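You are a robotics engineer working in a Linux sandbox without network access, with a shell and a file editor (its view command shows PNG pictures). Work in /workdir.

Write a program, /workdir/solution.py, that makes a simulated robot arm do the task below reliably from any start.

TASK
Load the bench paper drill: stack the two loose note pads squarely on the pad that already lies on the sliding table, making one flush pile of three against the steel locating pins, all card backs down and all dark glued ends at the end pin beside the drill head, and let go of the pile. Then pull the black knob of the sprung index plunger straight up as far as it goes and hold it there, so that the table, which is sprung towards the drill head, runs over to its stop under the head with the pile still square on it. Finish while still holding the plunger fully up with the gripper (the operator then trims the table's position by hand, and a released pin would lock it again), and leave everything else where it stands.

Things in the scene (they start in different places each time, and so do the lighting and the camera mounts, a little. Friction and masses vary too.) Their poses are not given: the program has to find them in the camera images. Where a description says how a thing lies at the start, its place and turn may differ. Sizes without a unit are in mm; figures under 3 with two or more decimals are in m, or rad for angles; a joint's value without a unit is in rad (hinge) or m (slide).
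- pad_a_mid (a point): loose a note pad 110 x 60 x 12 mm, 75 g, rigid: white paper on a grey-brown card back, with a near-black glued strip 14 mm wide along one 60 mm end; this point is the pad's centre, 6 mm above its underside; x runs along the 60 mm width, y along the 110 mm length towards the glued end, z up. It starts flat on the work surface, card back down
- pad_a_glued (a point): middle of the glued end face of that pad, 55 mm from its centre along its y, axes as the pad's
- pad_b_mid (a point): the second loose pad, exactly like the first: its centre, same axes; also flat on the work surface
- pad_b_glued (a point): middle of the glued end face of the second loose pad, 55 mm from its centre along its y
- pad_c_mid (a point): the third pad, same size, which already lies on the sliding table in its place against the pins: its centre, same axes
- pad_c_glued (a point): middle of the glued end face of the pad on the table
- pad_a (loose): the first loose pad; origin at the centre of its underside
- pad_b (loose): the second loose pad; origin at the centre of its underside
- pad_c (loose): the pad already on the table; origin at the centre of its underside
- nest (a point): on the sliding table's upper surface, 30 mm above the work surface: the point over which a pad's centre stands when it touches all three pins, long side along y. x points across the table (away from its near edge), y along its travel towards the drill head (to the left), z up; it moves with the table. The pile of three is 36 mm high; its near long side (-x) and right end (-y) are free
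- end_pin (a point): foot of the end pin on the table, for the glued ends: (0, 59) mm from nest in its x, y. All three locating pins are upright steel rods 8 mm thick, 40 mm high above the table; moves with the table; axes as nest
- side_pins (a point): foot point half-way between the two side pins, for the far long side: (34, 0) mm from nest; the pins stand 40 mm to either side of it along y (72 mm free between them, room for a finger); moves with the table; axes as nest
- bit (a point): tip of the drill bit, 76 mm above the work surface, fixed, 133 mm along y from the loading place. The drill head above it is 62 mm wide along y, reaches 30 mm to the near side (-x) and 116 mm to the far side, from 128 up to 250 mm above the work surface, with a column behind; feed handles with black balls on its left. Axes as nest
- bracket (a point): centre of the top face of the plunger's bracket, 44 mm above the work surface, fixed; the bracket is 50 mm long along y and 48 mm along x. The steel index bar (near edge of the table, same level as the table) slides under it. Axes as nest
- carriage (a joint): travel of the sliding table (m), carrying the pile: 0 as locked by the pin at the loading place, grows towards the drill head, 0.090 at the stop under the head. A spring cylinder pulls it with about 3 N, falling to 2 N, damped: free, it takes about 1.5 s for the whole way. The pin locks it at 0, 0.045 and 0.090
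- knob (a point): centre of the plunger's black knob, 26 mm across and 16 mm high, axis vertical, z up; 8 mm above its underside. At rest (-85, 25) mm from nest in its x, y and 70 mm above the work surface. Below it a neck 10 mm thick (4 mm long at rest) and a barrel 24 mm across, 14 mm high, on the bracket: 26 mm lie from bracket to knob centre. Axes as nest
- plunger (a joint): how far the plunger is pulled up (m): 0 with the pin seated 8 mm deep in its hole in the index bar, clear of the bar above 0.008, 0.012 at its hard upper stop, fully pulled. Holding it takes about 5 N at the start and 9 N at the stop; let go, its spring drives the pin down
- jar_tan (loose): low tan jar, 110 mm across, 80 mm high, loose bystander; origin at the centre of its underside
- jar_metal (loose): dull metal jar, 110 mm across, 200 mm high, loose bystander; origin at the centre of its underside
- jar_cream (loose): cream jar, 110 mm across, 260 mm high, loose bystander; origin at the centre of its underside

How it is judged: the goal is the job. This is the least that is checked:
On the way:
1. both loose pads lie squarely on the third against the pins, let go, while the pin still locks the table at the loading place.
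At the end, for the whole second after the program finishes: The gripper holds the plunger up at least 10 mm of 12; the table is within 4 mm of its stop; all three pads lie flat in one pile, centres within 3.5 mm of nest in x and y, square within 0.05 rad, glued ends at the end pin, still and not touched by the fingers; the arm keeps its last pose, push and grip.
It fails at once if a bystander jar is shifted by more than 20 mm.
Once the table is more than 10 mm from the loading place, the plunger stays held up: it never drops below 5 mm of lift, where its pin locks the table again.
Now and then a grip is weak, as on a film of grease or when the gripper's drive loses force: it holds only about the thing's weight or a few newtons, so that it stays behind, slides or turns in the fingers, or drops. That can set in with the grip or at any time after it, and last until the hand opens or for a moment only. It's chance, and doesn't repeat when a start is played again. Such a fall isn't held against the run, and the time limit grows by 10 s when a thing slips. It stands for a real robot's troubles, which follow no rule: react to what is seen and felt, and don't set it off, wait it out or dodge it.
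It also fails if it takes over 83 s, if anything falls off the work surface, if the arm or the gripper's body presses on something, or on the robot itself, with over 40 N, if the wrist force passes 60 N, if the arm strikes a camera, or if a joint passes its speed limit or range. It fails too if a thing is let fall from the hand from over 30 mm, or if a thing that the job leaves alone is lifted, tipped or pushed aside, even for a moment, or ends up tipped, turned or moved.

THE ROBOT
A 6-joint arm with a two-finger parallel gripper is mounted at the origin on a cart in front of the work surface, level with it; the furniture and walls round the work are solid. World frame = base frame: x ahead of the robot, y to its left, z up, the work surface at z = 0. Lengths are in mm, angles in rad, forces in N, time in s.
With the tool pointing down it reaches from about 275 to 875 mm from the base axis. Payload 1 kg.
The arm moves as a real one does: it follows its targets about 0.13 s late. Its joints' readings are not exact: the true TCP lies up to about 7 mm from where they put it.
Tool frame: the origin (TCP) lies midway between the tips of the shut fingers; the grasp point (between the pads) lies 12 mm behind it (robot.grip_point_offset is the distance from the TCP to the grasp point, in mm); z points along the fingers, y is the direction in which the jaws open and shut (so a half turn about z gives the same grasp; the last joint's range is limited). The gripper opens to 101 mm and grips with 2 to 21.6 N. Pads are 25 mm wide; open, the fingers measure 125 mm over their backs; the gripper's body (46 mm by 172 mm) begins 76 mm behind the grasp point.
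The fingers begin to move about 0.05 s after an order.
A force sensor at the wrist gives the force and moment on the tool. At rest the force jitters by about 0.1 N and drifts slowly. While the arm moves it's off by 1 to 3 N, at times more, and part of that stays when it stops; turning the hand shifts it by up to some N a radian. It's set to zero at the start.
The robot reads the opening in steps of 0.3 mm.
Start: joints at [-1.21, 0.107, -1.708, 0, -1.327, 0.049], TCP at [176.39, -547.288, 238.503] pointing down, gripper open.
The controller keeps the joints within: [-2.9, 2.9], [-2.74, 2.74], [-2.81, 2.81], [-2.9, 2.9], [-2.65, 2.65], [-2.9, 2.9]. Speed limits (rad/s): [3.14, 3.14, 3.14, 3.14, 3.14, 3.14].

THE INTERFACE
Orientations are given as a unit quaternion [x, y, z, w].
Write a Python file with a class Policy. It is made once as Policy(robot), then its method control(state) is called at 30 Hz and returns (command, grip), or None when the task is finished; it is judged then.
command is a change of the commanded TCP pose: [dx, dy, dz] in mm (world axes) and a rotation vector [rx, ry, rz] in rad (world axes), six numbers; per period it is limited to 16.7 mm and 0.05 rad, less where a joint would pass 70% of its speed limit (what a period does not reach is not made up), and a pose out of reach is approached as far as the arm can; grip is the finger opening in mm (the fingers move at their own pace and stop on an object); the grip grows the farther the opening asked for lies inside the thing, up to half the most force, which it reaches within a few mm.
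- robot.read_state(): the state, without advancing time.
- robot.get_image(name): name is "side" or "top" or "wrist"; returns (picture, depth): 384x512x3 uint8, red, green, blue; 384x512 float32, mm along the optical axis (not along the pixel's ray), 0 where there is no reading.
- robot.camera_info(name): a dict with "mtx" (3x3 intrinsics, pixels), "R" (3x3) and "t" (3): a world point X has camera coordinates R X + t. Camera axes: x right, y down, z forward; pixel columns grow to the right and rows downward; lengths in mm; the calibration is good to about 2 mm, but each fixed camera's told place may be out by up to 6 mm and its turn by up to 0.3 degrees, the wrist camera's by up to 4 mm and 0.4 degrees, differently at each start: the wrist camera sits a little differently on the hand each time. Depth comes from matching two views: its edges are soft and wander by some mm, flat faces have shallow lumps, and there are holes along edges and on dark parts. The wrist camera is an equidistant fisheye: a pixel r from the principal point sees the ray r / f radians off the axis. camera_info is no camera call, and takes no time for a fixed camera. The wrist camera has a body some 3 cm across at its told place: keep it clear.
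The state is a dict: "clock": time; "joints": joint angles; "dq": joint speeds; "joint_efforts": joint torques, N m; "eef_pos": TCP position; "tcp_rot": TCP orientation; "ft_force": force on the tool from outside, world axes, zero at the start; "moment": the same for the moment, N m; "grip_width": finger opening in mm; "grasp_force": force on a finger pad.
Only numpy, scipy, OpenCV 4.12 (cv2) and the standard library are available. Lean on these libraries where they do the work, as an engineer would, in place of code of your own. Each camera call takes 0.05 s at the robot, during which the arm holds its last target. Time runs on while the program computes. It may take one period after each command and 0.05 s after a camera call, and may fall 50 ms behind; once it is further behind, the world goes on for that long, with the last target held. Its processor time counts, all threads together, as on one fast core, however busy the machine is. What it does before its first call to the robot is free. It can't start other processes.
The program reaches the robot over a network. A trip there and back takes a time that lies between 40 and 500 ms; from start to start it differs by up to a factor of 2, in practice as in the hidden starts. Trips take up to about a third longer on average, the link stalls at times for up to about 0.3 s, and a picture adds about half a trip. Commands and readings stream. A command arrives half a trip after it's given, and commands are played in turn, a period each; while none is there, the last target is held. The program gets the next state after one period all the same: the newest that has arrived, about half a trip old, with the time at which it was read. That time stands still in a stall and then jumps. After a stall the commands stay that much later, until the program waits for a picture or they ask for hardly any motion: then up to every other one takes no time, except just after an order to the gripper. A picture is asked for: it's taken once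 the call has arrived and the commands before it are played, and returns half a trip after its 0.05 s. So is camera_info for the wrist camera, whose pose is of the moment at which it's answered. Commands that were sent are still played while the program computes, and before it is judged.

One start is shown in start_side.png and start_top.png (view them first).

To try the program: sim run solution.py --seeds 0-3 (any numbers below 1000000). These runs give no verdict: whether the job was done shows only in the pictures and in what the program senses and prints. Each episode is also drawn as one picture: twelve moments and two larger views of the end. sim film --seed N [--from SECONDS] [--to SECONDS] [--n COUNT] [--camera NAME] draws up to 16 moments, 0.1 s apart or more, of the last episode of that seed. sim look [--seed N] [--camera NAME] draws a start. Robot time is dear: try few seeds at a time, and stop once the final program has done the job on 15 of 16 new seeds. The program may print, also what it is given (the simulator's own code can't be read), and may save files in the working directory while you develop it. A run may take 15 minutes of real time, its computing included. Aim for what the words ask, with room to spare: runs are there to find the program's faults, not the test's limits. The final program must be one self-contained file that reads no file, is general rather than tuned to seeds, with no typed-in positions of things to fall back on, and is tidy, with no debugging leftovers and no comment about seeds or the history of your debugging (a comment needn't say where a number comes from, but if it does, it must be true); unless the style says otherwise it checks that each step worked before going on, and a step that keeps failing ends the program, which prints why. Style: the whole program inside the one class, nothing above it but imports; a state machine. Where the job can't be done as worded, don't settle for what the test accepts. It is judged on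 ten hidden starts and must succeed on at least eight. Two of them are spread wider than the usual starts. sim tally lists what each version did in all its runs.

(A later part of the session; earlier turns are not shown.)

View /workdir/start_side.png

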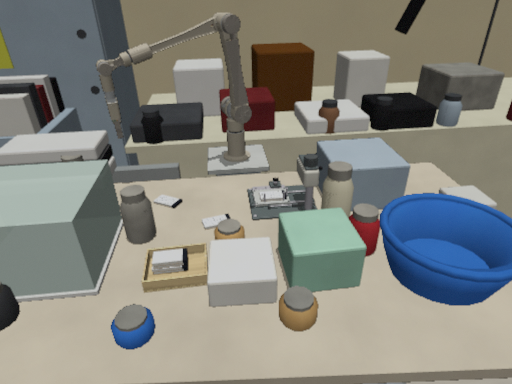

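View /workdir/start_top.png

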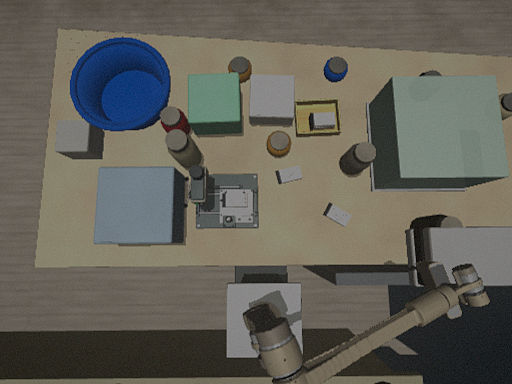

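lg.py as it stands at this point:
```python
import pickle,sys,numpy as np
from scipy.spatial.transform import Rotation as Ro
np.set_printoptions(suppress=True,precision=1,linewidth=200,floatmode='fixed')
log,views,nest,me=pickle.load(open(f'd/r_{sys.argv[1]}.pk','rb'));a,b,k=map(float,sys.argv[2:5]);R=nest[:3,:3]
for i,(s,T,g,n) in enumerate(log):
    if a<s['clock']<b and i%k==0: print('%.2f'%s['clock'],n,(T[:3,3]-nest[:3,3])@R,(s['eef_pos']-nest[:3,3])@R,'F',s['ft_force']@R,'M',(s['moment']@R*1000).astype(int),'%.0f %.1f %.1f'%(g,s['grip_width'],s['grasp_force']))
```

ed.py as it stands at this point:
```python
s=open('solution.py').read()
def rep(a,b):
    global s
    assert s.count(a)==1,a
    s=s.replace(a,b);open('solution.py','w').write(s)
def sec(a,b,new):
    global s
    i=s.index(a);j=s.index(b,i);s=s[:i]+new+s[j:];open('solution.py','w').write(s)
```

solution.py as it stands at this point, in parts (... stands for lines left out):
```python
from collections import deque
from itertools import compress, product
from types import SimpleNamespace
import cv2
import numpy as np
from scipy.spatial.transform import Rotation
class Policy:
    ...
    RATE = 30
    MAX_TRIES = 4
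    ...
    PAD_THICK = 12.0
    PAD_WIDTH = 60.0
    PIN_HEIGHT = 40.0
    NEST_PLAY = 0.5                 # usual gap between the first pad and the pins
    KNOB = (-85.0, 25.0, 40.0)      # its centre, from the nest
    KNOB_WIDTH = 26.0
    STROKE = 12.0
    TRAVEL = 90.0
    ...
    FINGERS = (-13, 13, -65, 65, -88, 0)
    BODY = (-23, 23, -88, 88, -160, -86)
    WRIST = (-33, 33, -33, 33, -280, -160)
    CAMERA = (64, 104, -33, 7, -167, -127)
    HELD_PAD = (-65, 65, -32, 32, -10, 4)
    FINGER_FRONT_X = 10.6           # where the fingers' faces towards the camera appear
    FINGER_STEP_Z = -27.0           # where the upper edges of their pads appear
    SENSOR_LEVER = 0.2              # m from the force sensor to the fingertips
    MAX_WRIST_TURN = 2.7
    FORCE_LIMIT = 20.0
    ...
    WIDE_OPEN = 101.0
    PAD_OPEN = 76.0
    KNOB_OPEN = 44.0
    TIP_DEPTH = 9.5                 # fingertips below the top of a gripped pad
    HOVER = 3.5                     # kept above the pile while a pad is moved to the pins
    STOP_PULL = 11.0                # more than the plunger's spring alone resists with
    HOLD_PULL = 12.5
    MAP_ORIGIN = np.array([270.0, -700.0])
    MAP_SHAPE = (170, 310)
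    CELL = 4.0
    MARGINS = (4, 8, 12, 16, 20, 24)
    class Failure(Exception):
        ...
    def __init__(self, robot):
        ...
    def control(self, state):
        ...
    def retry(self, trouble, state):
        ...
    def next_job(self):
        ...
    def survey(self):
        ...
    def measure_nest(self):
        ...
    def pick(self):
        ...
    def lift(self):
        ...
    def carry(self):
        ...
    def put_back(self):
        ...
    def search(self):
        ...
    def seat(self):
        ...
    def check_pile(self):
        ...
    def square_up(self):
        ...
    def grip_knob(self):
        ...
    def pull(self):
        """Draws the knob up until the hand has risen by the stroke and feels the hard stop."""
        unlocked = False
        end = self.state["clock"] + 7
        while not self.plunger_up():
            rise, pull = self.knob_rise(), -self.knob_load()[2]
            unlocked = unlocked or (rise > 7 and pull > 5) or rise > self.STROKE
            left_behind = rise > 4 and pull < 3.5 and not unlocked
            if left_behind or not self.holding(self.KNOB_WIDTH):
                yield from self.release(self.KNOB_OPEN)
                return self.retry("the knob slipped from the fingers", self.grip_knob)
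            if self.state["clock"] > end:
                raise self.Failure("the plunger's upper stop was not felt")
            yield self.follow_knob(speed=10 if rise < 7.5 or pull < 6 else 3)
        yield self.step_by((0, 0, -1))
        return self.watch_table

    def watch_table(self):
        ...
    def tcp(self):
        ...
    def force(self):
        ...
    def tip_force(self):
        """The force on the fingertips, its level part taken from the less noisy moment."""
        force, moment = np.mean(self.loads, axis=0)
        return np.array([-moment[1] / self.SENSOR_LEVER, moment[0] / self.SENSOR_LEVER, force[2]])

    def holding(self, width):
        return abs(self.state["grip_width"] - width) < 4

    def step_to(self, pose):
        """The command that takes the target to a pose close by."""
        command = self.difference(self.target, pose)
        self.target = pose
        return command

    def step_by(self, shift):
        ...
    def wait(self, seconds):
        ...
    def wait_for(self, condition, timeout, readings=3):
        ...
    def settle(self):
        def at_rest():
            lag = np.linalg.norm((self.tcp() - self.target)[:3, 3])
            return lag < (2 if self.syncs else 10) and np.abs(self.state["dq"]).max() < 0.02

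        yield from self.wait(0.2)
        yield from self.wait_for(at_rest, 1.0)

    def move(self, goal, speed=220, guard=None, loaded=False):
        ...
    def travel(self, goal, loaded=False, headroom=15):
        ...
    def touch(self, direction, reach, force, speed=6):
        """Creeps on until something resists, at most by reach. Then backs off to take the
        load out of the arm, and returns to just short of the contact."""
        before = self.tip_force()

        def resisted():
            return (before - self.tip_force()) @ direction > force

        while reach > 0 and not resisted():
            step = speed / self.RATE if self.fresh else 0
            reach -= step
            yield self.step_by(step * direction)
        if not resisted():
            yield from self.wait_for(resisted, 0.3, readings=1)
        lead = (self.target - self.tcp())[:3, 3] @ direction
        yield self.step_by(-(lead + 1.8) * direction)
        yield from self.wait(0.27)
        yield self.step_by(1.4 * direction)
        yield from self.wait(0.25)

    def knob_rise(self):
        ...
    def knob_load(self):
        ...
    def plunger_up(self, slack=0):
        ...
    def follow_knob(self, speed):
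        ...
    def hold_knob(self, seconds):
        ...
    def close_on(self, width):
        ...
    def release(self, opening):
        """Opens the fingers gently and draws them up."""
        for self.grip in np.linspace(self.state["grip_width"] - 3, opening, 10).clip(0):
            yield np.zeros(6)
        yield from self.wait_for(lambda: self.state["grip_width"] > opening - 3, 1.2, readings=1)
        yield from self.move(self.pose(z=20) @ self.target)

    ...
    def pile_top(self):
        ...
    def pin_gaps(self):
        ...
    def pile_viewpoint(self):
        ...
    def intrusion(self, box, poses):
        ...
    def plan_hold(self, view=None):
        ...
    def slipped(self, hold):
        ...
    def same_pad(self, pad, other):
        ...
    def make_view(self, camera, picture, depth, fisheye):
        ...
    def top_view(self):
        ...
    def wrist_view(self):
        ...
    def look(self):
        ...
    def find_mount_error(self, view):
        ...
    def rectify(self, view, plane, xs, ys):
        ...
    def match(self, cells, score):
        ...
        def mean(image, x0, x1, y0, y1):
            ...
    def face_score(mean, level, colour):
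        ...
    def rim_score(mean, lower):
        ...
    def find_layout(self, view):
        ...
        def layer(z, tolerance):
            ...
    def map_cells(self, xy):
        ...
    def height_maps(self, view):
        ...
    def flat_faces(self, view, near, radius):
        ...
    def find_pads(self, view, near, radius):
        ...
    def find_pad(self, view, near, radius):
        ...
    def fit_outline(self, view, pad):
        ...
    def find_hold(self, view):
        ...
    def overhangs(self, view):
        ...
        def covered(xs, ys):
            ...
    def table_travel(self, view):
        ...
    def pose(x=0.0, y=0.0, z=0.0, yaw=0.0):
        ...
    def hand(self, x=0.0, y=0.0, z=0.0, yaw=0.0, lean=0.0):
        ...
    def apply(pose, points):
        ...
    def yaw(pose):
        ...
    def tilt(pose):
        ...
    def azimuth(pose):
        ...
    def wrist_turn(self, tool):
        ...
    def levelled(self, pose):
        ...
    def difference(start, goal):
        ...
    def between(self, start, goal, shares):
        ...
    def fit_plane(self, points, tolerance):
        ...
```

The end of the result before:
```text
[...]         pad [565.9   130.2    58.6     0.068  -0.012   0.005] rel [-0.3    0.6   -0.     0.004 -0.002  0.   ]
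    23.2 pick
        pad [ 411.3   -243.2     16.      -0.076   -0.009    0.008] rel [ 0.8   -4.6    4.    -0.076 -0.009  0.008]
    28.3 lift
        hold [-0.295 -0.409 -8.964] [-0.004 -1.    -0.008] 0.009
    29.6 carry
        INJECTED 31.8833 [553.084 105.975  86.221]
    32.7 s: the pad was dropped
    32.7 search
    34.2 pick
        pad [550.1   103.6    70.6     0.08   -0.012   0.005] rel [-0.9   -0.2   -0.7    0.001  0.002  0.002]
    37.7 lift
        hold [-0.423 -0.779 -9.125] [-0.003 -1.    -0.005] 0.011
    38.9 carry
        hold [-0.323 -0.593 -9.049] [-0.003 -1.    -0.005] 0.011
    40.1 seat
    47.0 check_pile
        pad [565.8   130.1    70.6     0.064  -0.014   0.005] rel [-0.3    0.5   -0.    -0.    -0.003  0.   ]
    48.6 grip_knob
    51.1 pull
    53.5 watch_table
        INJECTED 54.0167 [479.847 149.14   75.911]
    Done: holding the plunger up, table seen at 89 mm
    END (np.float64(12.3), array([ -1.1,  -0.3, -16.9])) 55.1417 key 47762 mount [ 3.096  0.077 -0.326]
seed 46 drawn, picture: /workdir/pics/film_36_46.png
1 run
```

```bash
cd /workdir; python3 lg.py 28941 11.2 11.9 2; python3 lg.py 28941 35.2 36 2; python3 lg.py 47762 52.6 53.6 6
mk(){ (cat solution.py wrap.txt inj.txt; echo "FAULTS=$2") > $1; }
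mk devA.py "[('pull',3,1.5,.07,27)]"; sim run devA.py --seeds 46 | tail -12;  python3 lg.py 47762 44 48 3
```

```text
11.23 carry [ -53.2 -311.1   -1.7] [ -53.4 -311.4   -7.3] F [-0.1 -0.4 -0.9] M [  3 -16  -6] 40 59.7 10.8
11.30 carry [ -53.1 -311.1    7.2] [ -53.4 -311.4   -7.4] F [-0.1 -0.2 -1.1] M [  7 -23  -3] 40 60.0 9.1
11.37 carry [ -53.1 -311.1   18.7] [ -53.6 -311.3   -7.4] F [ 0.2 -0.1 -1.3] M [  4 -19  -4] 40 60.0 7.9
11.43 carry [ -53.0 -311.1   24.7] [ -54.0 -311.1   -6.6] F [ 0.1 -0.6 -1.8] M [ -1 -61  -5] 40 56.0 0.0
11.50 carry [ -53.0 -311.1   24.7] [ -54.8 -310.8   -2.4] F [ 0.4 -0.3 -2.0] M [15 -1 -7] 40 43.9 0.0
11.57 carry [ -53.0 -311.1   24.7] [ -54.4 -310.9    5.9] F [-0.2  0.1 -0.6] M [  9 -19  -7] 40 41.0 0.0
11.63 carry [ -53.0 -311.1   24.7] [ -53.3 -311.5   17.5] F [ 0.2 -0.1  0.4] M [32 40 -7] 40 40.2 0.0
11.70 carry [ -53.0 -311.1   24.7] [ -49.4 -313.3   27.0] F [ 0.8 -0.4  1.3] M [-14 -49  -8] 40 40.2 0.0
11.77 carry [ -53.0 -311.1   24.7] [ -49.3 -313.3   28.8] F [ 0.6 -0.7  1.7] M [-15 -67  15] 40 39.9 0.0
11.83 carry [ -53.0 -311.1   24.7] [ -52.7 -311.6   25.7] F [-1.0 -0.5 -0.8] M [34 32 -4] 40 39.9 0.0
35.26 lift [-213.7 -416.5  -19.9] [-213.5 -416.8  -26.2] F [0.1 0.2 0.2] M [  6 -42   7] 40 60.0 5.7
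35.33 lift [-213.6 -416.5  -15.2] [-213.5 -416.8  -26.2] F [0.1 0.2 0.1] M [  4 -30   6] 40 60.0 5.5
35.39 lift [-213.6 -416.5  -10.7] [-213.7 -416.7  -26.2] F [ 0.1 -0.1 -0.7] M [-40 -59  15] 40 60.0 5.5
35.46 lift [-213.6 -416.5   -7.5] [-215.0 -415.5  -25.4] F [-0.5  0.5 -1.1] M [ 9 -4 10] 40 60.0 5.5
35.52 lift [-213.6 -416.5   -6.4] [-215.4 -415.1  -22.2] F [ 0.3  1.1 -1.2] M [ 7  2 11] 40 60.0 5.5
35.59 lift [-213.6 -416.5   -6.4] [-214.9 -415.6  -16.9] F [-0.7  0.4 -0.7] M [ 0 33  2] 40 55.1 0.0
35.66 lift [-213.6 -416.5   -6.4] [-213.8 -416.5  -11.6] F [ 0.6 -0.5 -0.3] M [-7 -8  4] 40 43.6 0.0
35.73 lift [-213.6 -416.5   -6.4] [-213.3 -416.9   -7.9] F [ 0.3  0.1 -0.1] M [  0 -17  27] 40 41.0 0.0
35.79 lift [-213.6 -416.5   -6.4] [-213.2 -417.0   -6.3] F [0.5 0.2 0.1] M [ -9 -18  16] 40 40.2 0.0
35.86 lift [-213.6 -416.5   -6.4] [-213.6 -416.6   -6.4] F [ 0.4  0.1 -0.1] M [  0 -13  11] 40 40.2 0.0
52.65 pull [-82.2  25.3  42.7] [-84.9  25.0  40.6] F [ 1.3 -0.3 -9.3] M [  28 -384   -3] 6 25.5 10.8
52.85 pull [-82.0  25.3  43.3] [-84.8  25.0  41.1] F [ 0.1  0.0 -9.3] M [  39 -175    2] 6 25.5 10.8
53.05 pull [-81.9  25.3  43.9] [-84.8  24.9  41.6] F [-1.4  0.1 -9.3] M [51 77 -3] 6 25.5 8.4
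53.25 pull [-82.1  25.3  44.5] [-84.8  24.9  42.2] F [-2.5  0.1 -9.3] M [ 42 322   2] 6 25.5 8.5
53.45 pull [-82.3  25.4  45.1] [-84.8  25.0  42.2] F [ -3.2  -0.1 -11.1] M [ 54 421   0] 6 25.5 8.5
        touch 5.3 peak 3.1 rest [-0.4 -0.7 -0.5]
        touch 3.6 peak 5.5 rest [ 1.   0.5 -0.1]
    39.5 check_pile
        pad [566.3   130.2    70.6     0.063  -0.013   0.005] rel [ 0.1    0.6   -0.1   -0.001 -0.002  0.   ]
    40.8 grip_knob
    43.3 pull
        INJECTED 44.8583 [479.808 149.178  74.511]
    46.5 watch_table
    Done: holding the plunger up, table seen at 89 mm
    END (np.float64(19.3), array([  2.7,  -0.8, -17.8])) 48.075 key 47762 mount [ 3.154  0.217 -0.353]
seed 46 drawn, picture: /workdir/pics/film_37_46.png
1 run
44.02 pull [-84.4  25.2  38.0] [-85.0  25.1  33.6] F [ 3.7  0.7 -7.0] M [ 149 -733   -8] 6 25.5 10.8
44.12 pull [-84.2  25.2  39.0] [-85.0  25.1  34.9] F [ 3.7  0.9 -7.5] M [ 141 -741  -10] 6 25.5 10.8
44.23 pull [-83.9  25.2  40.0] [-85.0  25.1  36.1] F [ 3.3  0.9 -8.2] M [ 140 -732   -2] 6 25.5 10.8
44.33 pull [-83.6  25.3  41.0] [-85.0  25.0  37.1] F [ 3.7  0.5 -8.2] M [ 126 -704   -4] 6 25.5 10.8
44.42 pull [-83.4  25.3  41.5] [-85.0  25.0  38.1] F [ 3.5  0.7 -8.4] M [ 125 -677   -6] 6 25.5 10.8
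44.52 pull [-83.2  25.3  41.8] [-85.0  25.0  39.4] F [ 2.5 -0.1 -8.1] M [  93 -552   -4] 6 25.5 10.8
44.62 pull [-83.0  25.4  42.1] [-85.0  25.0  40.1] F [ 2.4  0.7 -8.6] M [  83 -506   -8] 6 25.5 10.8
44.73 pull [-82.8  25.4  42.4] [-85.0  25.0  40.6] F [ 1.8 -0.1 -8.9] M [  56 -418   -6] 6 25.5 10.8
44.83 pull [-82.7  25.4  42.7] [-85.0  25.0  40.8] F [ 1.5  0.3 -9.1] M [  42 -335   -7] 6 25.5 10.8
44.92 pull [-82.6  25.4  43.0] [-84.9  25.0  41.1] F [ 0.8  0.3 -9.1] M [  21 -232   -7] 6 25.5 10.8
45.02 pull [-82.5  25.4  43.3] [-84.9  24.8  41.8] F [-0.3  0.1 -1.9] M [-1 32  2] 6 26.1 0.0
45.12 pull [-82.6  25.4  44.3] [-84.9  25.1  45.1] F [-4.9 -0.8  3.1] M [-46 628  13] 6 25.3 8.2
45.23 pull [-82.9  25.4  45.3] [-84.8  25.1  45.2] F [-5.2 -1.0  1.1] M [-129 1050   33] 6 25.3 10.8
45.33 pull [-83.3  25.3  46.3] [-84.8  25.1  45.1] F [-5.1 -0.8  0.8] M [-119 1097   29] 6 25.3 10.8
45.42 pull [-83.7  25.3  47.3] [-84.8  25.1  45.2] F [-4.7 -0.8 -1.1] M [-98 945  34] 6 25.3 10.8
45.52 pull [-84.0  25.2  48.3] [-84.8  25.1  45.0] F [-3.7 -0.9 -6.4] M [-129  772   28] 6 25.3 10.8
45.62 pull [-84.2  25.2  48.9] [-84.8  25.1  43.9] F [-2.0 -0.5 -8.5] M [-31 467  34] 6 25.3 10.8
45.73 pull [-84.3  25.2  49.2] [-84.8  25.1  45.2] F [-1.9 -0.1 -8.7] M [  0 455  41] 6 25.3 10.8
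45.83 pull [-84.5  25.2  49.5] [-84.8  25.1  46.8] F [-1.8  0.5 -8.7] M [ 19 454  27] 6 25.3 10.8
45.92 pull [-84.7  25.2  49.8] [-84.8  25.1  47.6] F [-2.1  0.4 -9.1] M [ 59 421  39] 6 25.3 10.8
46.02 pull [-84.8  25.2  50.1] [-84.9  25.1  48.2] F [-1.8  0.3 -9.1] M [ 76 404  36] 6 25.3 10.8
46.12 pull [-85.0  25.2  50.4] [-84.8  25.1  48.8] F [-1.6  0.3 -9.3] M [ 88 407  43] 6 25.3 10.8
46.23 pull [-85.1  25.2  50.7] [-84.8  25.1  49.3] F [-1.7  0.5 -9.1] M [ 92 413  41] 6 25.3 10.8
46.33 pull [-85.2  25.3  51.0] [-84.9  25.0  49.4] F [-1.1  0.4 -9.9] M [122 344  43] 6 25.3 10.8
46.42 pull [-85.3  25.3  50.2] [-84.8  25.1  49.5] F [ -0.8   0.4 -11.9] M [122 233  36] 6 25.3 10.8
46.52 watch_table [-85.4  25.3  50.2] [-84.8  25.0  49.5] F [  0.1   0.6 -13.3] M [127  88  31] 6 25.3 10.8
46.62 watch_table [-85.4  25.4  50.2] [-84.9  25.0  49.5] F [  1.0   0.5 -15.1] M [117 -61  36] 6 25.3 10.8
46.73 watch_table [-85.4  25.4  50.1] [-84.9  25.0  49.5] F [  1.1   0.5 -15.0] M [  90 -101   33] 6 25.3 10.8
46.83 watch_table [-85.4  25.4  50.0] [-84.9  25.1  49.5] F [  1.2   0.2 -15.5] M [  72 -148   33] 6 25.3 10.8
46.92 watch_table [-85.3  25.5  49.9] [-84.9  25.1  49.5] F [  1.6   0.2 -15.9] M [  53 -215   29] 6 25.3 10.8
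47.02 watch_table [-85.2  25.5  49.8] [-84.9  25.0  49.5] F [  1.8   0.2 -16.4] M [  29 -266   25] 6 25.3 10.8
47.12 watch_table [-85.1  25.5  49.8] [-84.9  25.1  49.5] F [  2.0  -0.1 -16.9] M [   9 -296   28] 6 25.3 10.8
47.23 watch_table [-85.0  25.5  49.8] [-84.9  25.1  49.5] F [  2.1  -0.3 -16.8] M [ -17 -331   24] 6 25.3 10.8
47.33 watch_table [-84.9  25.5  49.8] [-84.9  25.1  49.6] F [  2.4  -0.3 -17.1] M [ -45 -367   25] 6 25.3 10.8
47.84 watch_table [-84.8  25.4  49.8] [-84.9  25.1  49.6] F [  3.0  -0.9 -18.2] M [-152 -507   32] 6 25.3 10.8
47.94 watch_table [-84.6  25.4  49.8] [-84.9  25.1  49.5] F [  3.0  -1.1 -18.2] M [-171 -535   27] 6 25.3 10.8
```

```bash
cd /workdir; python3 - <<'E'
from ed import *
rep('''            if left_behind or not self.holding(self.KNOB_WIDTH):''','''            weak_while_locked = rise <= 4 and not self.holding_firmly(self.KNOB_WIDTH)
            if left_behind or weak_while_locked or not self.holding(self.KNOB_WIDTH):''')
rep('''self.wait_for(
            lambda: self.holding(width) and self.state["grasp_force"] > 8, 1.3''','''self.wait_for(lambda: self.holding_firmly(width), 1.3''')
rep('''    def step_to(''','''    def holding_firmly(self, width):
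        return self.holding(width) and self.state["grasp_force"] > 8

    def step_to(''')
rep('''        for self.grip in np.linspace(self.state["grip_width"] - 3, opening, 10).clip(0):
''','''        for width in np.linspace(max(self.state["grip_width"] - 3, 0), opening, 10):
            self.grip = width
''')
E
sed -n 1,345p solution.py; sim run solution.py --seeds 100-107
```

```text
from collections import deque
from itertools import compress, product
from types import SimpleNamespace

import cv2
import numpy as np
from scipy.spatial.transform import Rotation


class Policy:
    """Loads the paper drill with two note pads, then holds its index plunger up.

    A state machine: each state is a generator that yields one command per period
    and returns the next state. Poses are 4x4 matrices; units are mm, rad, N and s.
    A pad's frame has the task's axes, with its origin in the middle of the top face.
    """

    RATE = 30
    MAX_TRIES = 4

    # The job
    PAD_THICK = 12.0
    PAD_WIDTH = 60.0
    PIN_HEIGHT = 40.0
    NEST_PLAY = 0.5                 # usual gap between the first pad and the pins
    KNOB = (-85.0, 25.0, 40.0)      # its centre, from the nest
    KNOB_WIDTH = 26.0
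    STROKE = 12.0
    TRAVEL = 90.0

    # The hand. Boxes are (x0, x1, y0, y1, z0, z1) in the tool frame.
    FINGERS = (-13, 13, -65, 65, -88, 0)
    BODY = (-23, 23, -88, 88, -160, -86)
    WRIST = (-33, 33, -33, 33, -280, -160)
    CAMERA = (64, 104, -33, 7, -167, -127)
    HELD_PAD = (-65, 65, -32, 32, -10, 4)
    FINGER_FRONT_X = 10.6           # where the fingers' faces towards the camera appear
    FINGER_STEP_Z = -27.0           # where the upper edges of their pads appear
    SENSOR_LEVER = 0.2              # m from the force sensor to the fingertips
    MAX_WRIST_TURN = 2.7
    FORCE_LIMIT = 20.0

    # How it is done
    WIDE_OPEN = 101.0
    PAD_OPEN = 76.0
    KNOB_OPEN = 44.0
    TIP_DEPTH = 9.5                 # fingertips below the top of a gripped pad
    HOVER = 3.5                     # kept above the pile while a pad is moved to the pins
    STOP_PULL = 11.0                # more than the plunger's spring alone resists with
    HOLD_PULL = 12.5
    MAP_ORIGIN = np.array([270.0, -700.0])
    MAP_SHAPE = (170, 310)
    CELL = 4.0
    MARGINS = (4, 8, 12, 16, 20, 24)

    class Failure(Exception):
        """A step cannot be done; the message says why."""

    def __init__(self, robot):
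        self.robot = robot
        self.state = None
        self.fresh = True           # whether this period brought a new reading
        self.loads = deque(maxlen=3)
        self.target = None          # the commanded TCP pose
        self.syncs = 0
        self.grip = self.WIDE_OPEN
        self.tries = {}
        self.mount_error = None     # of the wrist camera, in the tool frame
        self.obstacles = None       # height maps, one grown by each of MARGINS
        self.map_shift = np.zeros(2)
        self.nest = None
        self.stacked = 1
        self.waiting = []           # loose pads not yet handled
        self.pad = None             # where the pad being handled last lay
        self.hold = None            # the tool's pose in that pad's frame
        self.ragged = None          # whether the pile is out of line (across, along)
        self.knob_height = None     # of the TCP when the knob was gripped
        self.unloaded = None        # force reading before the knob is gripped
        self.running = self.survey()

    def control(self, state):
        self.fresh = self.state is None or state["clock"] > self.state["clock"]
        self.state = state
        if self.fresh:
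            self.loads.append((state["ft_force"], state["moment"]))
        if self.target is None:
            self.target = self.tcp()
        while True:
            try:
                return next(self.running), self.grip
            except StopIteration as finished:
                if finished.value is None:
                    return None
                self.running = finished.value()
            except self.Failure as reason:
                print(f"Giving up: {reason}")
                return None

    def retry(self, trouble, state):
        """Names the state that deals with a trouble, unless it keeps coming back."""
        self.tries[trouble] = self.tries.get(trouble, 0) + 1
        if self.tries[trouble] >= self.MAX_TRIES:
            raise self.Failure(f"{trouble}, {self.MAX_TRIES} times")
        print(f"{self.state['clock']:.1f} s: {trouble}")
        return state

    def next_job(self):
        """Names the state that handles the next loose pad, or the knob when none is left."""
        self.tries.clear()
        if not self.waiting:
            return self.grip_knob
        self.pad = self.waiting.pop(0)
        return self.pick

    # ------------------------------------------------------------------ states

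    def survey(self):
        """Finds the drill, the loose pads and the obstacles with the top camera."""
        view = self.top_view()
        self.nest, self.waiting = self.find_layout(view)
        if self.nest is None or len(self.waiting) < 2:
            yield from self.wait(0.2)
            return self.retry("the drill and two loose pads were not seen", self.survey)
        self.obstacles = self.height_maps(view)
        return self.measure_nest

    def measure_nest(self):
        """Takes the nest's exact pose from the pad that lies in it."""
        yield from self.travel(self.levelled(self.nest) @ self.hand(z=80))
        view = yield from self.look()
        pad = self.find_pad(view, self.pile_top(), 35)
        if pad is None:
            return self.retry("the pad on the table was not seen", self.measure_nest)
        nest = pad @ self.pose(self.NEST_PLAY, self.NEST_PLAY, -self.PAD_THICK)
        self.map_shift = (nest - self.nest)[:2, 3]
        self.nest = nest
        self.waiting = [self.pose(*self.map_shift) @ pad for pad in self.waiting]
        return self.next_job()

    def pick(self):
        """Measures the pad from close by and grips it across its width."""
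        self.grip = self.WIDE_OPEN
        yield from self.travel(self.pose(z=70) @ self.pad @ self.plan_hold())
        view = yield from self.look()
        pad = self.find_pad(view, self.pad, 40)
        if pad is None:
            return self.retry("the pad is not where it was", self.search)
        self.pad = self.levelled(pad) if self.tilt(pad) < 0.04 else pad
        self.hold = self.plan_hold(view)
        grasp = self.pad @ self.hold
        self.grip = self.PAD_OPEN
        yield from self.travel(self.pad @ self.pose(z=30) @ self.hold)
        if not (yield from self.move(grasp, speed=35, guard=6)):
            yield from self.move(self.pose(z=2) @ self.tcp())
        yield from self.settle()
        if (yield from self.close_on(self.PAD_WIDTH)):
            return self.lift
        yield from self.release(self.PAD_OPEN)
        return self.retry("no firm grip on the pad", self.pick)

    def lift(self):
        """Raises the pad a little and checks that it came along as it was gripped."""
        yield from self.move(self.pose(z=20) @ self.target, speed=50)
        view = yield from self.look()
        hold = self.find_hold(view)
        if hold is None or self.slipped(hold):
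            return self.retry("the pad slipped when lifted", self.put_back)
        self.hold = hold
        return self.carry

    def carry(self):
        """Brings the pad over the nest and measures again how it sits in the hand."""
        over = self.nest @ self.pose(*-self.pin_gaps(), self.PIN_HEIGHT + self.PAD_THICK + 10)
        yield from self.travel(over @ self.hold, loaded=True)
        view = yield from self.look()
        if not self.holding(self.PAD_WIDTH):
            return self.retry("the pad was dropped", self.search)
        hold = self.find_hold(view)
        if hold is None or self.tilt(hold @ np.linalg.inv(self.hold)) > 0.15:
            return self.retry("the pad turned in the fingers", self.put_back)
        self.hold = hold
        return self.seat

    def put_back(self):
        """Lays a badly held pad down where it came from, to grip it anew."""
        if self.holding(self.PAD_WIDTH):
            grasp = self.pad @ self.hold
            yield from self.travel(self.pose(z=20) @ grasp, loaded=True, headroom=50)
            if self.holding(self.PAD_WIDTH):
                yield from self.move(grasp, speed=20, guard=8)
                yield from self.settle()
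        yield from self.release(self.PAD_OPEN)
        return self.pick

    def search(self):
        """Looks for a lost pad: under the hand, round the nest, and where it last lay."""
        self.grip = self.WIDE_OPEN
        for spot in (self.target, self.nest, self.pad):
            above = self.pose(*spot[:2, 3], 150, yaw=self.yaw(self.nest))
            yield from self.travel(above @ self.hand(y=30))
            view = yield from self.look()
            for pad in self.find_pads(view, spot, 260):
                known = [self.pile_top(), *self.waiting]
                if pad[2, 3] < 100 and not any(self.same_pad(pad, other) for other in known):
                    self.pad = pad
                    return self.pick
        raise self.Failure("the lost pad was not found lying where it can be gripped")

    def seat(self):
        """Lowers the pad beside the pins, feels for them and for the pile, and lets go."""
        place = self.pile_top() @ self.pose(z=self.PAD_THICK)
        gaps = self.pin_gaps()
        beside = place @ self.pose(*-gaps, self.HOVER) @ self.hold
        if not (yield from self.move(beside, speed=35, guard=4)):
            return self.retry("the pad met something above the pile", self.carry)
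        yield from self.settle()
        across, along, up = self.nest[:3, :3].T
        for direction, gap, force in zip((across, along, -up), (*gaps, self.HOVER), (0.4, 0.7, 1.2)):
            if self.holding(self.PAD_WIDTH):
                yield from self.touch(direction, reach=gap + 4, force=force)
        yield from self.release(self.PAD_OPEN)
        self.pad = place
        return self.check_pile

    def check_pile(self):
        """Checks that the pad lies square against the pins and that the pile is flush."""
        self.grip = self.WIDE_OPEN
        yield from self.travel(self.pile_viewpoint())
        view = yield from self.look()
        place = self.pile_top() @ self.pose(z=self.PAD_THICK)
        pad = self.find_pad(view, place, 45)
        if pad is None or self.same_pad(pad, self.pile_top()):
            return self.retry("the pad is not on the pile", self.search)
        error = np.linalg.inv(place) @ pad
        x, y, z = np.abs(error[:3, 3])
        turn = abs(self.yaw(error))
        if max(x, y) > 10 or z > 4 or turn > 0.2 or self.tilt(error) > 0.05:
            self.pad = pad
            return self.retry("the pad lies badly on the pile", self.pick)
        across, along = self.overhangs(view)
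        self.ragged = (across or x > 2.2 or turn > 0.03, along or y > 2)
        if any(self.ragged):
            return self.retry("the pile is not flush", self.square_up)
        self.stacked += 1
        return self.next_job()

    def square_up(self):
        """Pushes the whole pile against the side pins, the end pin or both."""
        across, along, _ = self.nest[:3, :3].T
        pushes = ((self.WIDE_OPEN, 4, 0, across), (20, 0, -84, along))
        for opening, x, y, direction in compress(pushes, self.ragged):
            start = self.nest @ self.hand(x, y, 4)
            above = self.pose(z=self.PIN_HEIGHT + 8) @ start
            self.grip = opening
            yield from self.move(above)
            yield from self.settle()
            if (yield from self.move(start, speed=60, guard=5)):
                yield from self.settle()
                yield from self.touch(direction, reach=24, force=3.5, speed=12)
                yield from self.move(self.pose(*(-5 * direction)) @ self.target)
            yield from self.move(above)
        return self.check_pile

    def grip_knob(self):
        """Grips the knob over its whole height, with the jaws across the table's travel."""
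        x, y, z = self.KNOB
        grasp = self.levelled(self.nest @ self.pose(x, y, z)) @ self.hand(z=-10)
        self.grip = self.KNOB_OPEN
        yield from self.move(self.pose(z=28) @ grasp)
        yield from self.settle()
        if not (yield from self.move(grasp, speed=40, guard=6)):
            return self.retry("the fingers met something above the knob", self.grip_knob)
        yield from self.settle()
        self.unloaded = self.tip_force()
        if (yield from self.close_on(self.KNOB_WIDTH)):
            self.knob_height = self.state["eef_pos"][2]
            return self.pull
        yield from self.release(self.KNOB_OPEN)
        return self.retry("no firm grip on the knob", self.grip_knob)

    def pull(self):
        """Draws the knob up until the hand has risen by the stroke and feels the hard stop."""
        unlocked = False
        end = self.state["clock"] + 7
        while not self.plunger_up():
            rise, pull = self.knob_rise(), -self.knob_load()[2]
            unlocked = unlocked or (rise > 7 and pull > 5) or rise > self.STROKE
            left_behind = rise > 4 and pull < 3.5 and not unlocked
            weak_while_locked = rise <= 4 and not self.holding_firmly(self.KNOB_WIDTH)
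            if left_behind or weak_while_locked or not self.holding(self.KNOB_WIDTH):
                yield from self.release(self.KNOB_OPEN)
                return self.retry("the knob slipped from the fingers", self.grip_knob)
            if self.state["clock"] > end:
                raise self.Failure("the plunger's upper stop was not felt")
            yield self.follow_knob(speed=10 if rise < 7.5 or pull < 6 else 3)
        yield self.step_by((0, 0, -1))
        return self.watch_table

    def watch_table(self):
        """Holds the plunger against its stop until the table is seen to have run over."""
        for _ in range(5):
            if not (yield from self.hold_knob(0.9)):
                return self.pull
            travel = self.table_travel(self.wrist_view())
            if not (yield from self.hold_knob(0.3)):
                return self.pull
            if travel > self.TRAVEL - 4:
                print(f"Done: holding the plunger up, table seen at {travel:.0f} mm")
                return None
        raise self.Failure("the plunger is up, but the table is not seen at its stop")

    # ------------------------------------------------------------------ motion

    def tcp(self):
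        pose = self.pose(*self.state["eef_pos"])
        pose[:3, :3] = Rotation.from_quat(self.state["tcp_rot"]).as_matrix()
        return pose

    def force(self):
        return np.mean(self.loads, axis=0)[0]

    def tip_force(self):
        """The force on the fingertips, its level part taken from the less noisy moment."""
        force, moment = np.mean(self.loads, axis=0)
        return np.array([-moment[1] / self.SENSOR_LEVER, moment[0] / self.SENSOR_LEVER, force[2]])

    def holding(self, width):
        return abs(self.state["grip_width"] - width) < 4

    def holding_firmly(self, width):
        return self.holding(width) and self.state["grasp_force"] > 8

    def step_to(self, pose):
        """The command that takes the target to a pose close by."""
        command = self.difference(self.target, pose)
        self.target = pose
        return command

    def step_by(self, shift):
        return self.step_to(self.pose(*shift) @ self.target)

    def wait(self, seconds):
        for _ in range(round(seconds * self.RATE)):
            yield np.zeros(6)

seed 100: ran (47.29 s, 0.16 s of it while the program computed)
  peaks (forces smoothed over 0.04 s; joint_speed as a share of its limit): {'wrist_N': 17.33, 'joint_speed': 0.31}
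  printed:
    Done: holding the plunger up, table seen at 88 mm
seed 101: ran (50.42 s, 0.14 s of it while the program computed)
  peaks (forces smoothed over 0.04 s; joint_speed as a share of its limit): {'wrist_N': 17.71, 'joint_speed': 0.35}
  printed:
    Done: holding the plunger up, table seen at 88 mm
seed 102: ran (46.14 s, 0.13 s of it while the program computed)
  peaks (forces smoothed over 0.04 s; joint_speed as a share of its limit): {'wrist_N': 19.32, 'joint_speed': 0.35}
  printed:
    Done: holding the plunger up, table seen at 89 mm
seed 103: ran (47.43 s, 0.15 s of it while the program computed)
  peaks (forces smoothed over 0.04 s; joint_speed as a share of its limit): {'wrist_N': 18.47, 'joint_speed': 0.48}
  printed:
    Done: holding the plunger up, table seen at 88 mm
seed 104: ran (49.54 s, 0.12 s of it while the program computed)
  peaks (forces smoothed over 0.04 s; joint_speed as a share of its limit): {'wrist_N': 18.08, 'joint_speed': 0.52}
  printed:
    26.3 s: the pad slipped when lifted
    Done: holding the plunger up, table seen at 88 mm
seed 105: ran (47.45 s, 0.18 s of it while the program computed)
  peaks (forces smoothed over 0.04 s; joint_speed as a share of its limit): {'wrist_N': 17.3, 'joint_speed': 0.38}
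  printed:
    Done: holding the plunger up, table seen at 89 mm
seed 106: ran (61.15 s, 0.11 s of it while the program computed)
  peaks (forces smoothed over 0.04 s; joint_speed as a share of its limit): {'wrist_N': 16.19, 'joint_speed': 0.29}
  printed:
    26.9 s: the pad slipped when lifted
    34.8 s: the pad slipped when lifted
    Done: holding the plunger up, table seen at 88 mm
seed 107: ran (46.29 s, 0.22 s of it while the program computed)
  peaks (forces smoothed over 0.04 s; joint_speed as a share of its limit): {'wrist_N': 18.09, 'joint_speed': 0.3}
  printed:
    Done: holding the plunger up, table seen at 89 mm
seed 100 drawn, picture: /workdir/pics/film_45_100.png
seed 101 drawn, picture: /workdir/pics/film_45_101.png
seed 102 drawn, picture: /workdir/pics/film_45_102.png
seed 103 drawn, picture: /workdir/pics/film_45_103.png
seed 104 drawn, picture: /workdir/pics/film_45_104.png
seed 105 drawn, picture: /workdir/pics/film_45_105.png
seed 106 drawn, picture: /workdir/pics/film_45_106.png
seed 107 drawn, picture: /workdir/pics/film_45_107.png
8 run
```

```bash
cd /workdir; sim run solution.py --seeds 108-115 | grep -v drawn; cat > ends.py <<'E'
import cv2,glob,sys,os,numpy as np
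a=[]
for s in range(int(sys.argv[1]),int(sys.argv[1])+16):
    I=cv2.imread(max(glob.glob(f'pics/film_*_{s}.png'),key=os.path.getmtime))[860:1040,150:390];I=cv2.resize(I,None,fx=1.8,fy=1.8,interpolation=cv2.INTER_CUBIC);cv2.putText(I,str(s),(5,22),0,.7,(0,0,255),2);a.append(I)
cv2.imwrite('m.png',np.vstack([np.hstack(a[i:i+4]) for i in range(0,16,4)]))
E
python3 ends.py 100
```

View /workdir/m.png

```text
seed 108: ran (44.54 s, 0.19 s of it while the program computed)
  peaks (forces smoothed over 0.04 s; joint_speed as a share of its limit): {'wrist_N': 18.0, 'joint_speed': 0.33}
  printed:
    Done: holding the plunger up, table seen at 88 mm
seed 109: ran (46.77 s, 0.23 s of it while the program computed)
  peaks (forces smoothed over 0.04 s; joint_speed as a share of its limit): {'wrist_N': 18.3, 'joint_speed': 0.34}
  printed:
    Done: holding the plunger up, table seen at 88 mm
seed 110: ran (46.31 s, 0.12 s of it while the program computed)
  peaks (forces smoothed over 0.04 s; joint_speed as a share of its limit): {'wrist_N': 17.72, 'joint_speed': 0.27}
  printed:
    Done: holding the plunger up, table seen at 88 mm
seed 111: ran (44.93 s, 0.13 s of it while the program computed)
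  peaks (forces smoothed over 0.04 s; joint_speed as a share of its limit): {'wrist_N': 19.57, 'joint_speed': 0.28}
  printed:
    Done: holding the plunger up, table seen at 89 mm
seed 112: ran (47.07 s, 0.12 s of it while the program computed)
  peaks (forces smoothed over 0.04 s; joint_speed as a share of its limit): {'wrist_N': 19.3, 'joint_speed': 0.45}
  printed:
    Done: holding the plunger up, table seen at 89 mm
seed 113: ran (47.43 s, 0.12 s of it while the program computed)
  peaks (forces smoothed over 0.04 s; joint_speed as a share of its limit): {'wrist_N': 17.17, 'joint_speed': 0.61}
  printed:
    Done: holding the plunger up, table seen at 88 mm
seed 114: ran (46.57 s, 0.12 s of it while the program computed)
  peaks (forces smoothed over 0.04 s; joint_speed as a share of its limit): {'wrist_N': 18.52, 'joint_speed': 0.29}
  printed:
    Done: holding the plunger up, table seen at 88 mm
seed 115: ran (48.63 s, 0.19 s of it while the program computed)
  peaks (forces smoothed over 0.04 s; joint_speed as a share of its limit): {'wrist_N': 17.42, 'joint_speed': 0.32}
  printed:
    Done: holding the plunger up, table seen at 89 mm
8 run
```

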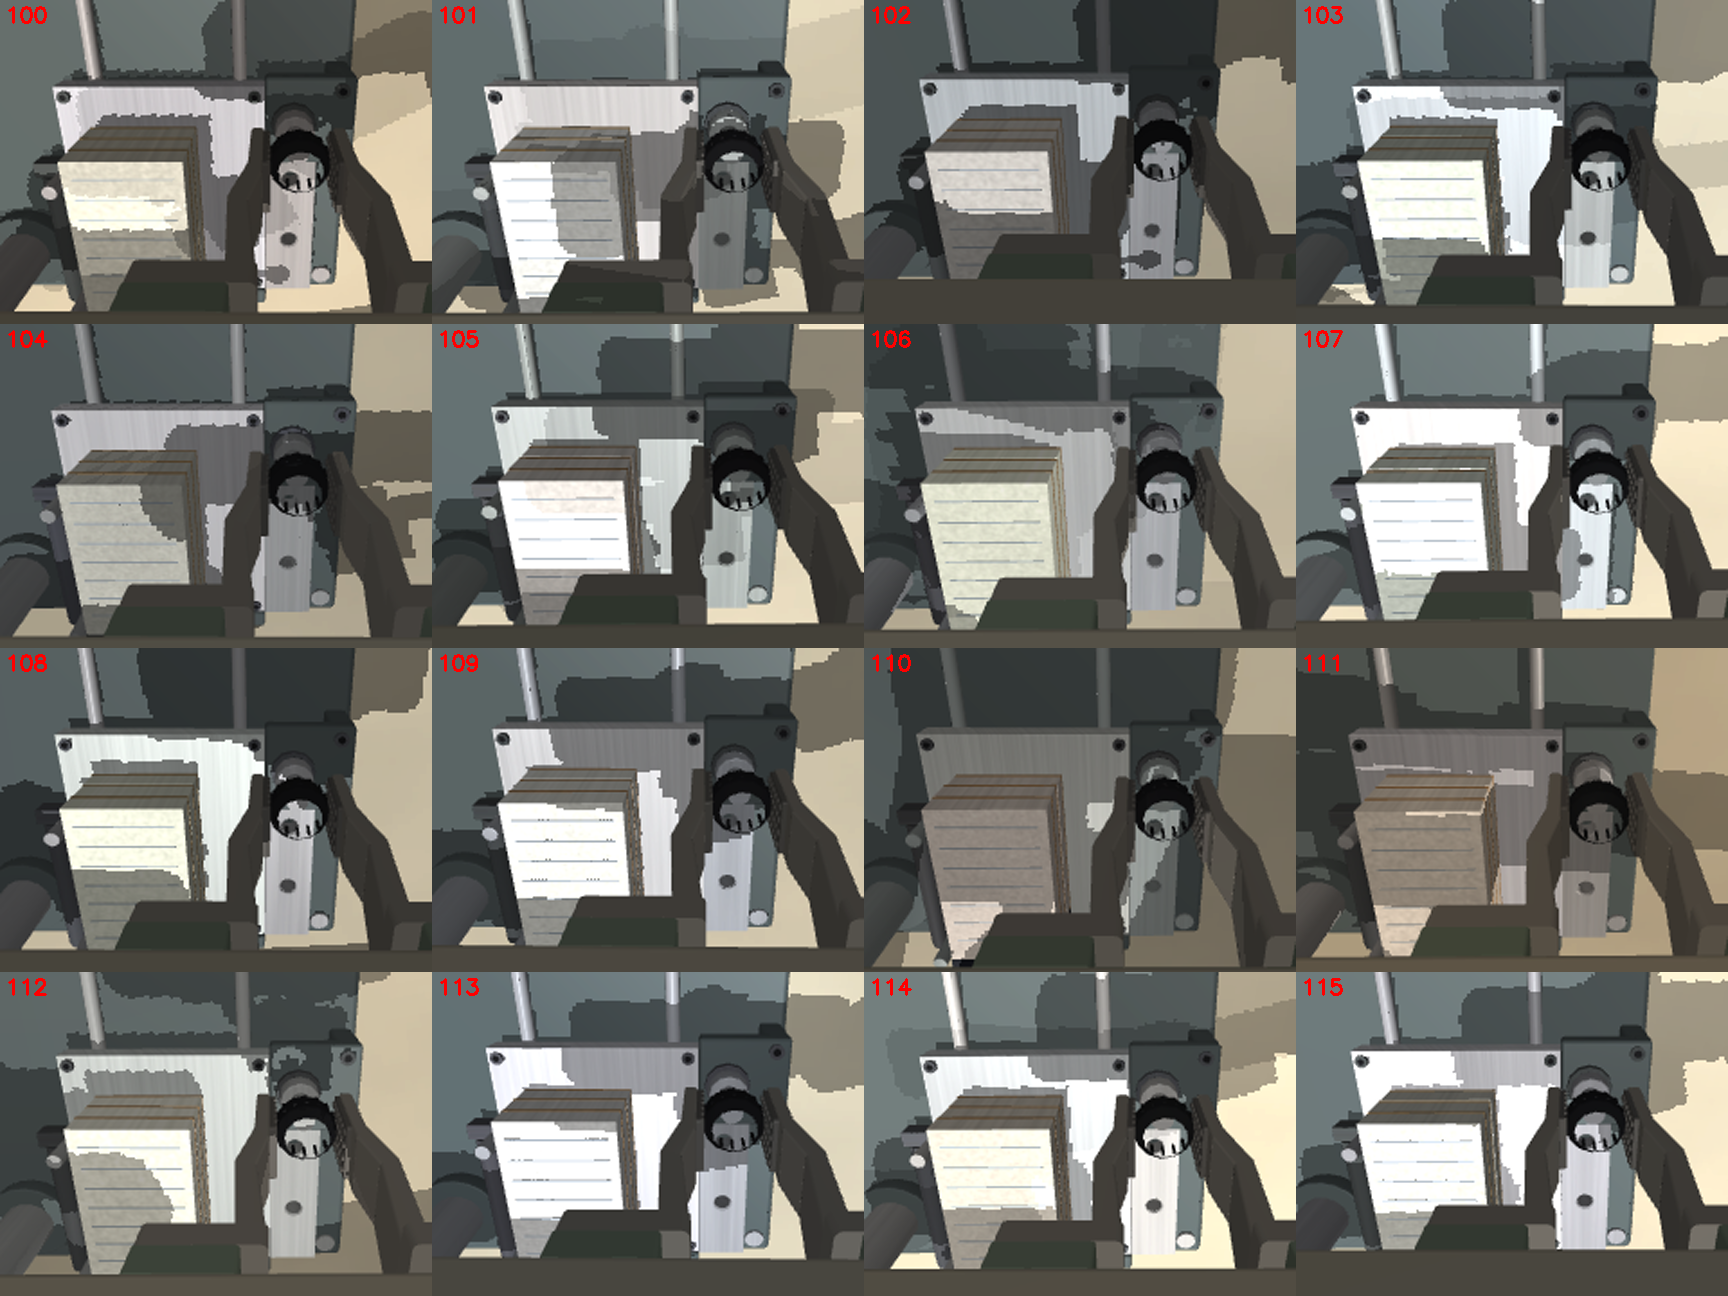

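```bash
cd /workdir; python3 - <<'E'
import cv2,glob,numpy as np
a=[]
for s in range(100,116):
    I=cv2.imread(glob.glob(f'pics/film_*_{s}.png')[0]);A=I[0:223,0:298];B=I[450:673,900:1198]
    J=A.copy();J[cv2.absdiff(A,B).max(2)>25]=(255,0,255);a.append(cv2.resize(J[50:200,20:260],None,fx=1.8,fy=1.8))
cv2.imwrite('m.png',np.vstack([np.hstack(a[i:i+4]) for i in range(0,16,4)]))
E
sim tally solution.py; grep -nE "print|open\(|seed|pickle" solution.py; rm -f dev*.py p0.py p1.py v?.py t?.py l.txt
```

View /workdir/m.png

```text
versions 1-3: 11 runs
version 4, dev.py: 2 runs, on seeds 1,3; peak wrist force 20 N, highest fall 4 mm, largest shift of a thing to be left alone 0 mm
version 5, dev.py: 4 runs, on seeds 0,11,23,25; peak wrist force 25 N, highest fall 1 mm, largest shift of a thing to be left alone 0 mm
version 6, dev.py: 4 runs, on seeds 18-19,31,35; peak wrist force 25 N, highest fall 0 mm, largest shift of a thing to be left alone 0 mm
version 7, dev.py: 6 runs, on seeds 31,40-44; peak wrist force 18 N, highest fall 0 mm, largest shift of a thing to be left alone 0 mm
version 8, devA.py: 2 runs, on seeds 31,40; peak wrist force 18 N, highest fall 45 mm, largest shift of a thing to be left alone 0 mm
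version 9, devB.py: 2 runs, on seeds 41-42; peak wrist force 19 N, highest fall 25 mm, largest shift of a thing to be left alone 0 mm
version 10, devC.py: 1 runs, on seeds 43; peak wrist force 2 N, highest fall 0 mm, largest shift of a thing to be left alone 0 mm
version 11, devC.py: 2 runs, on seeds 43-44; peak wrist force 18 N, highest fall 1 mm, largest shift of a thing to be left alone 4 mm
version 12, devA.py: 1 runs, on seeds 45; peak wrist force 17 N, highest fall 5 mm, largest shift of a thing to be left alone 0 mm
version 13, devB.py: 1 runs, on seeds 46; peak wrist force 17 N, highest fall 11 mm, largest shift of a thing to be left alone 0 mm
version 14, devA.py: 1 runs, on seeds 46; peak wrist force 19 N, highest fall 0 mm, largest shift of a thing to be left alone 0 mm
version 15, solution.py as it stands: 16 runs, on seeds 100-115; peak wrist force 20 N, highest fall 0 mm, largest shift of a thing to be left alone 16 mm
96:                print(f"Giving up: {reason}")
104:        print(f"{self.state['clock']:.1f} s: {trouble}")
308:                print(f"Done: holding the plunger up, table seen at {travel:.0f} mm")
```

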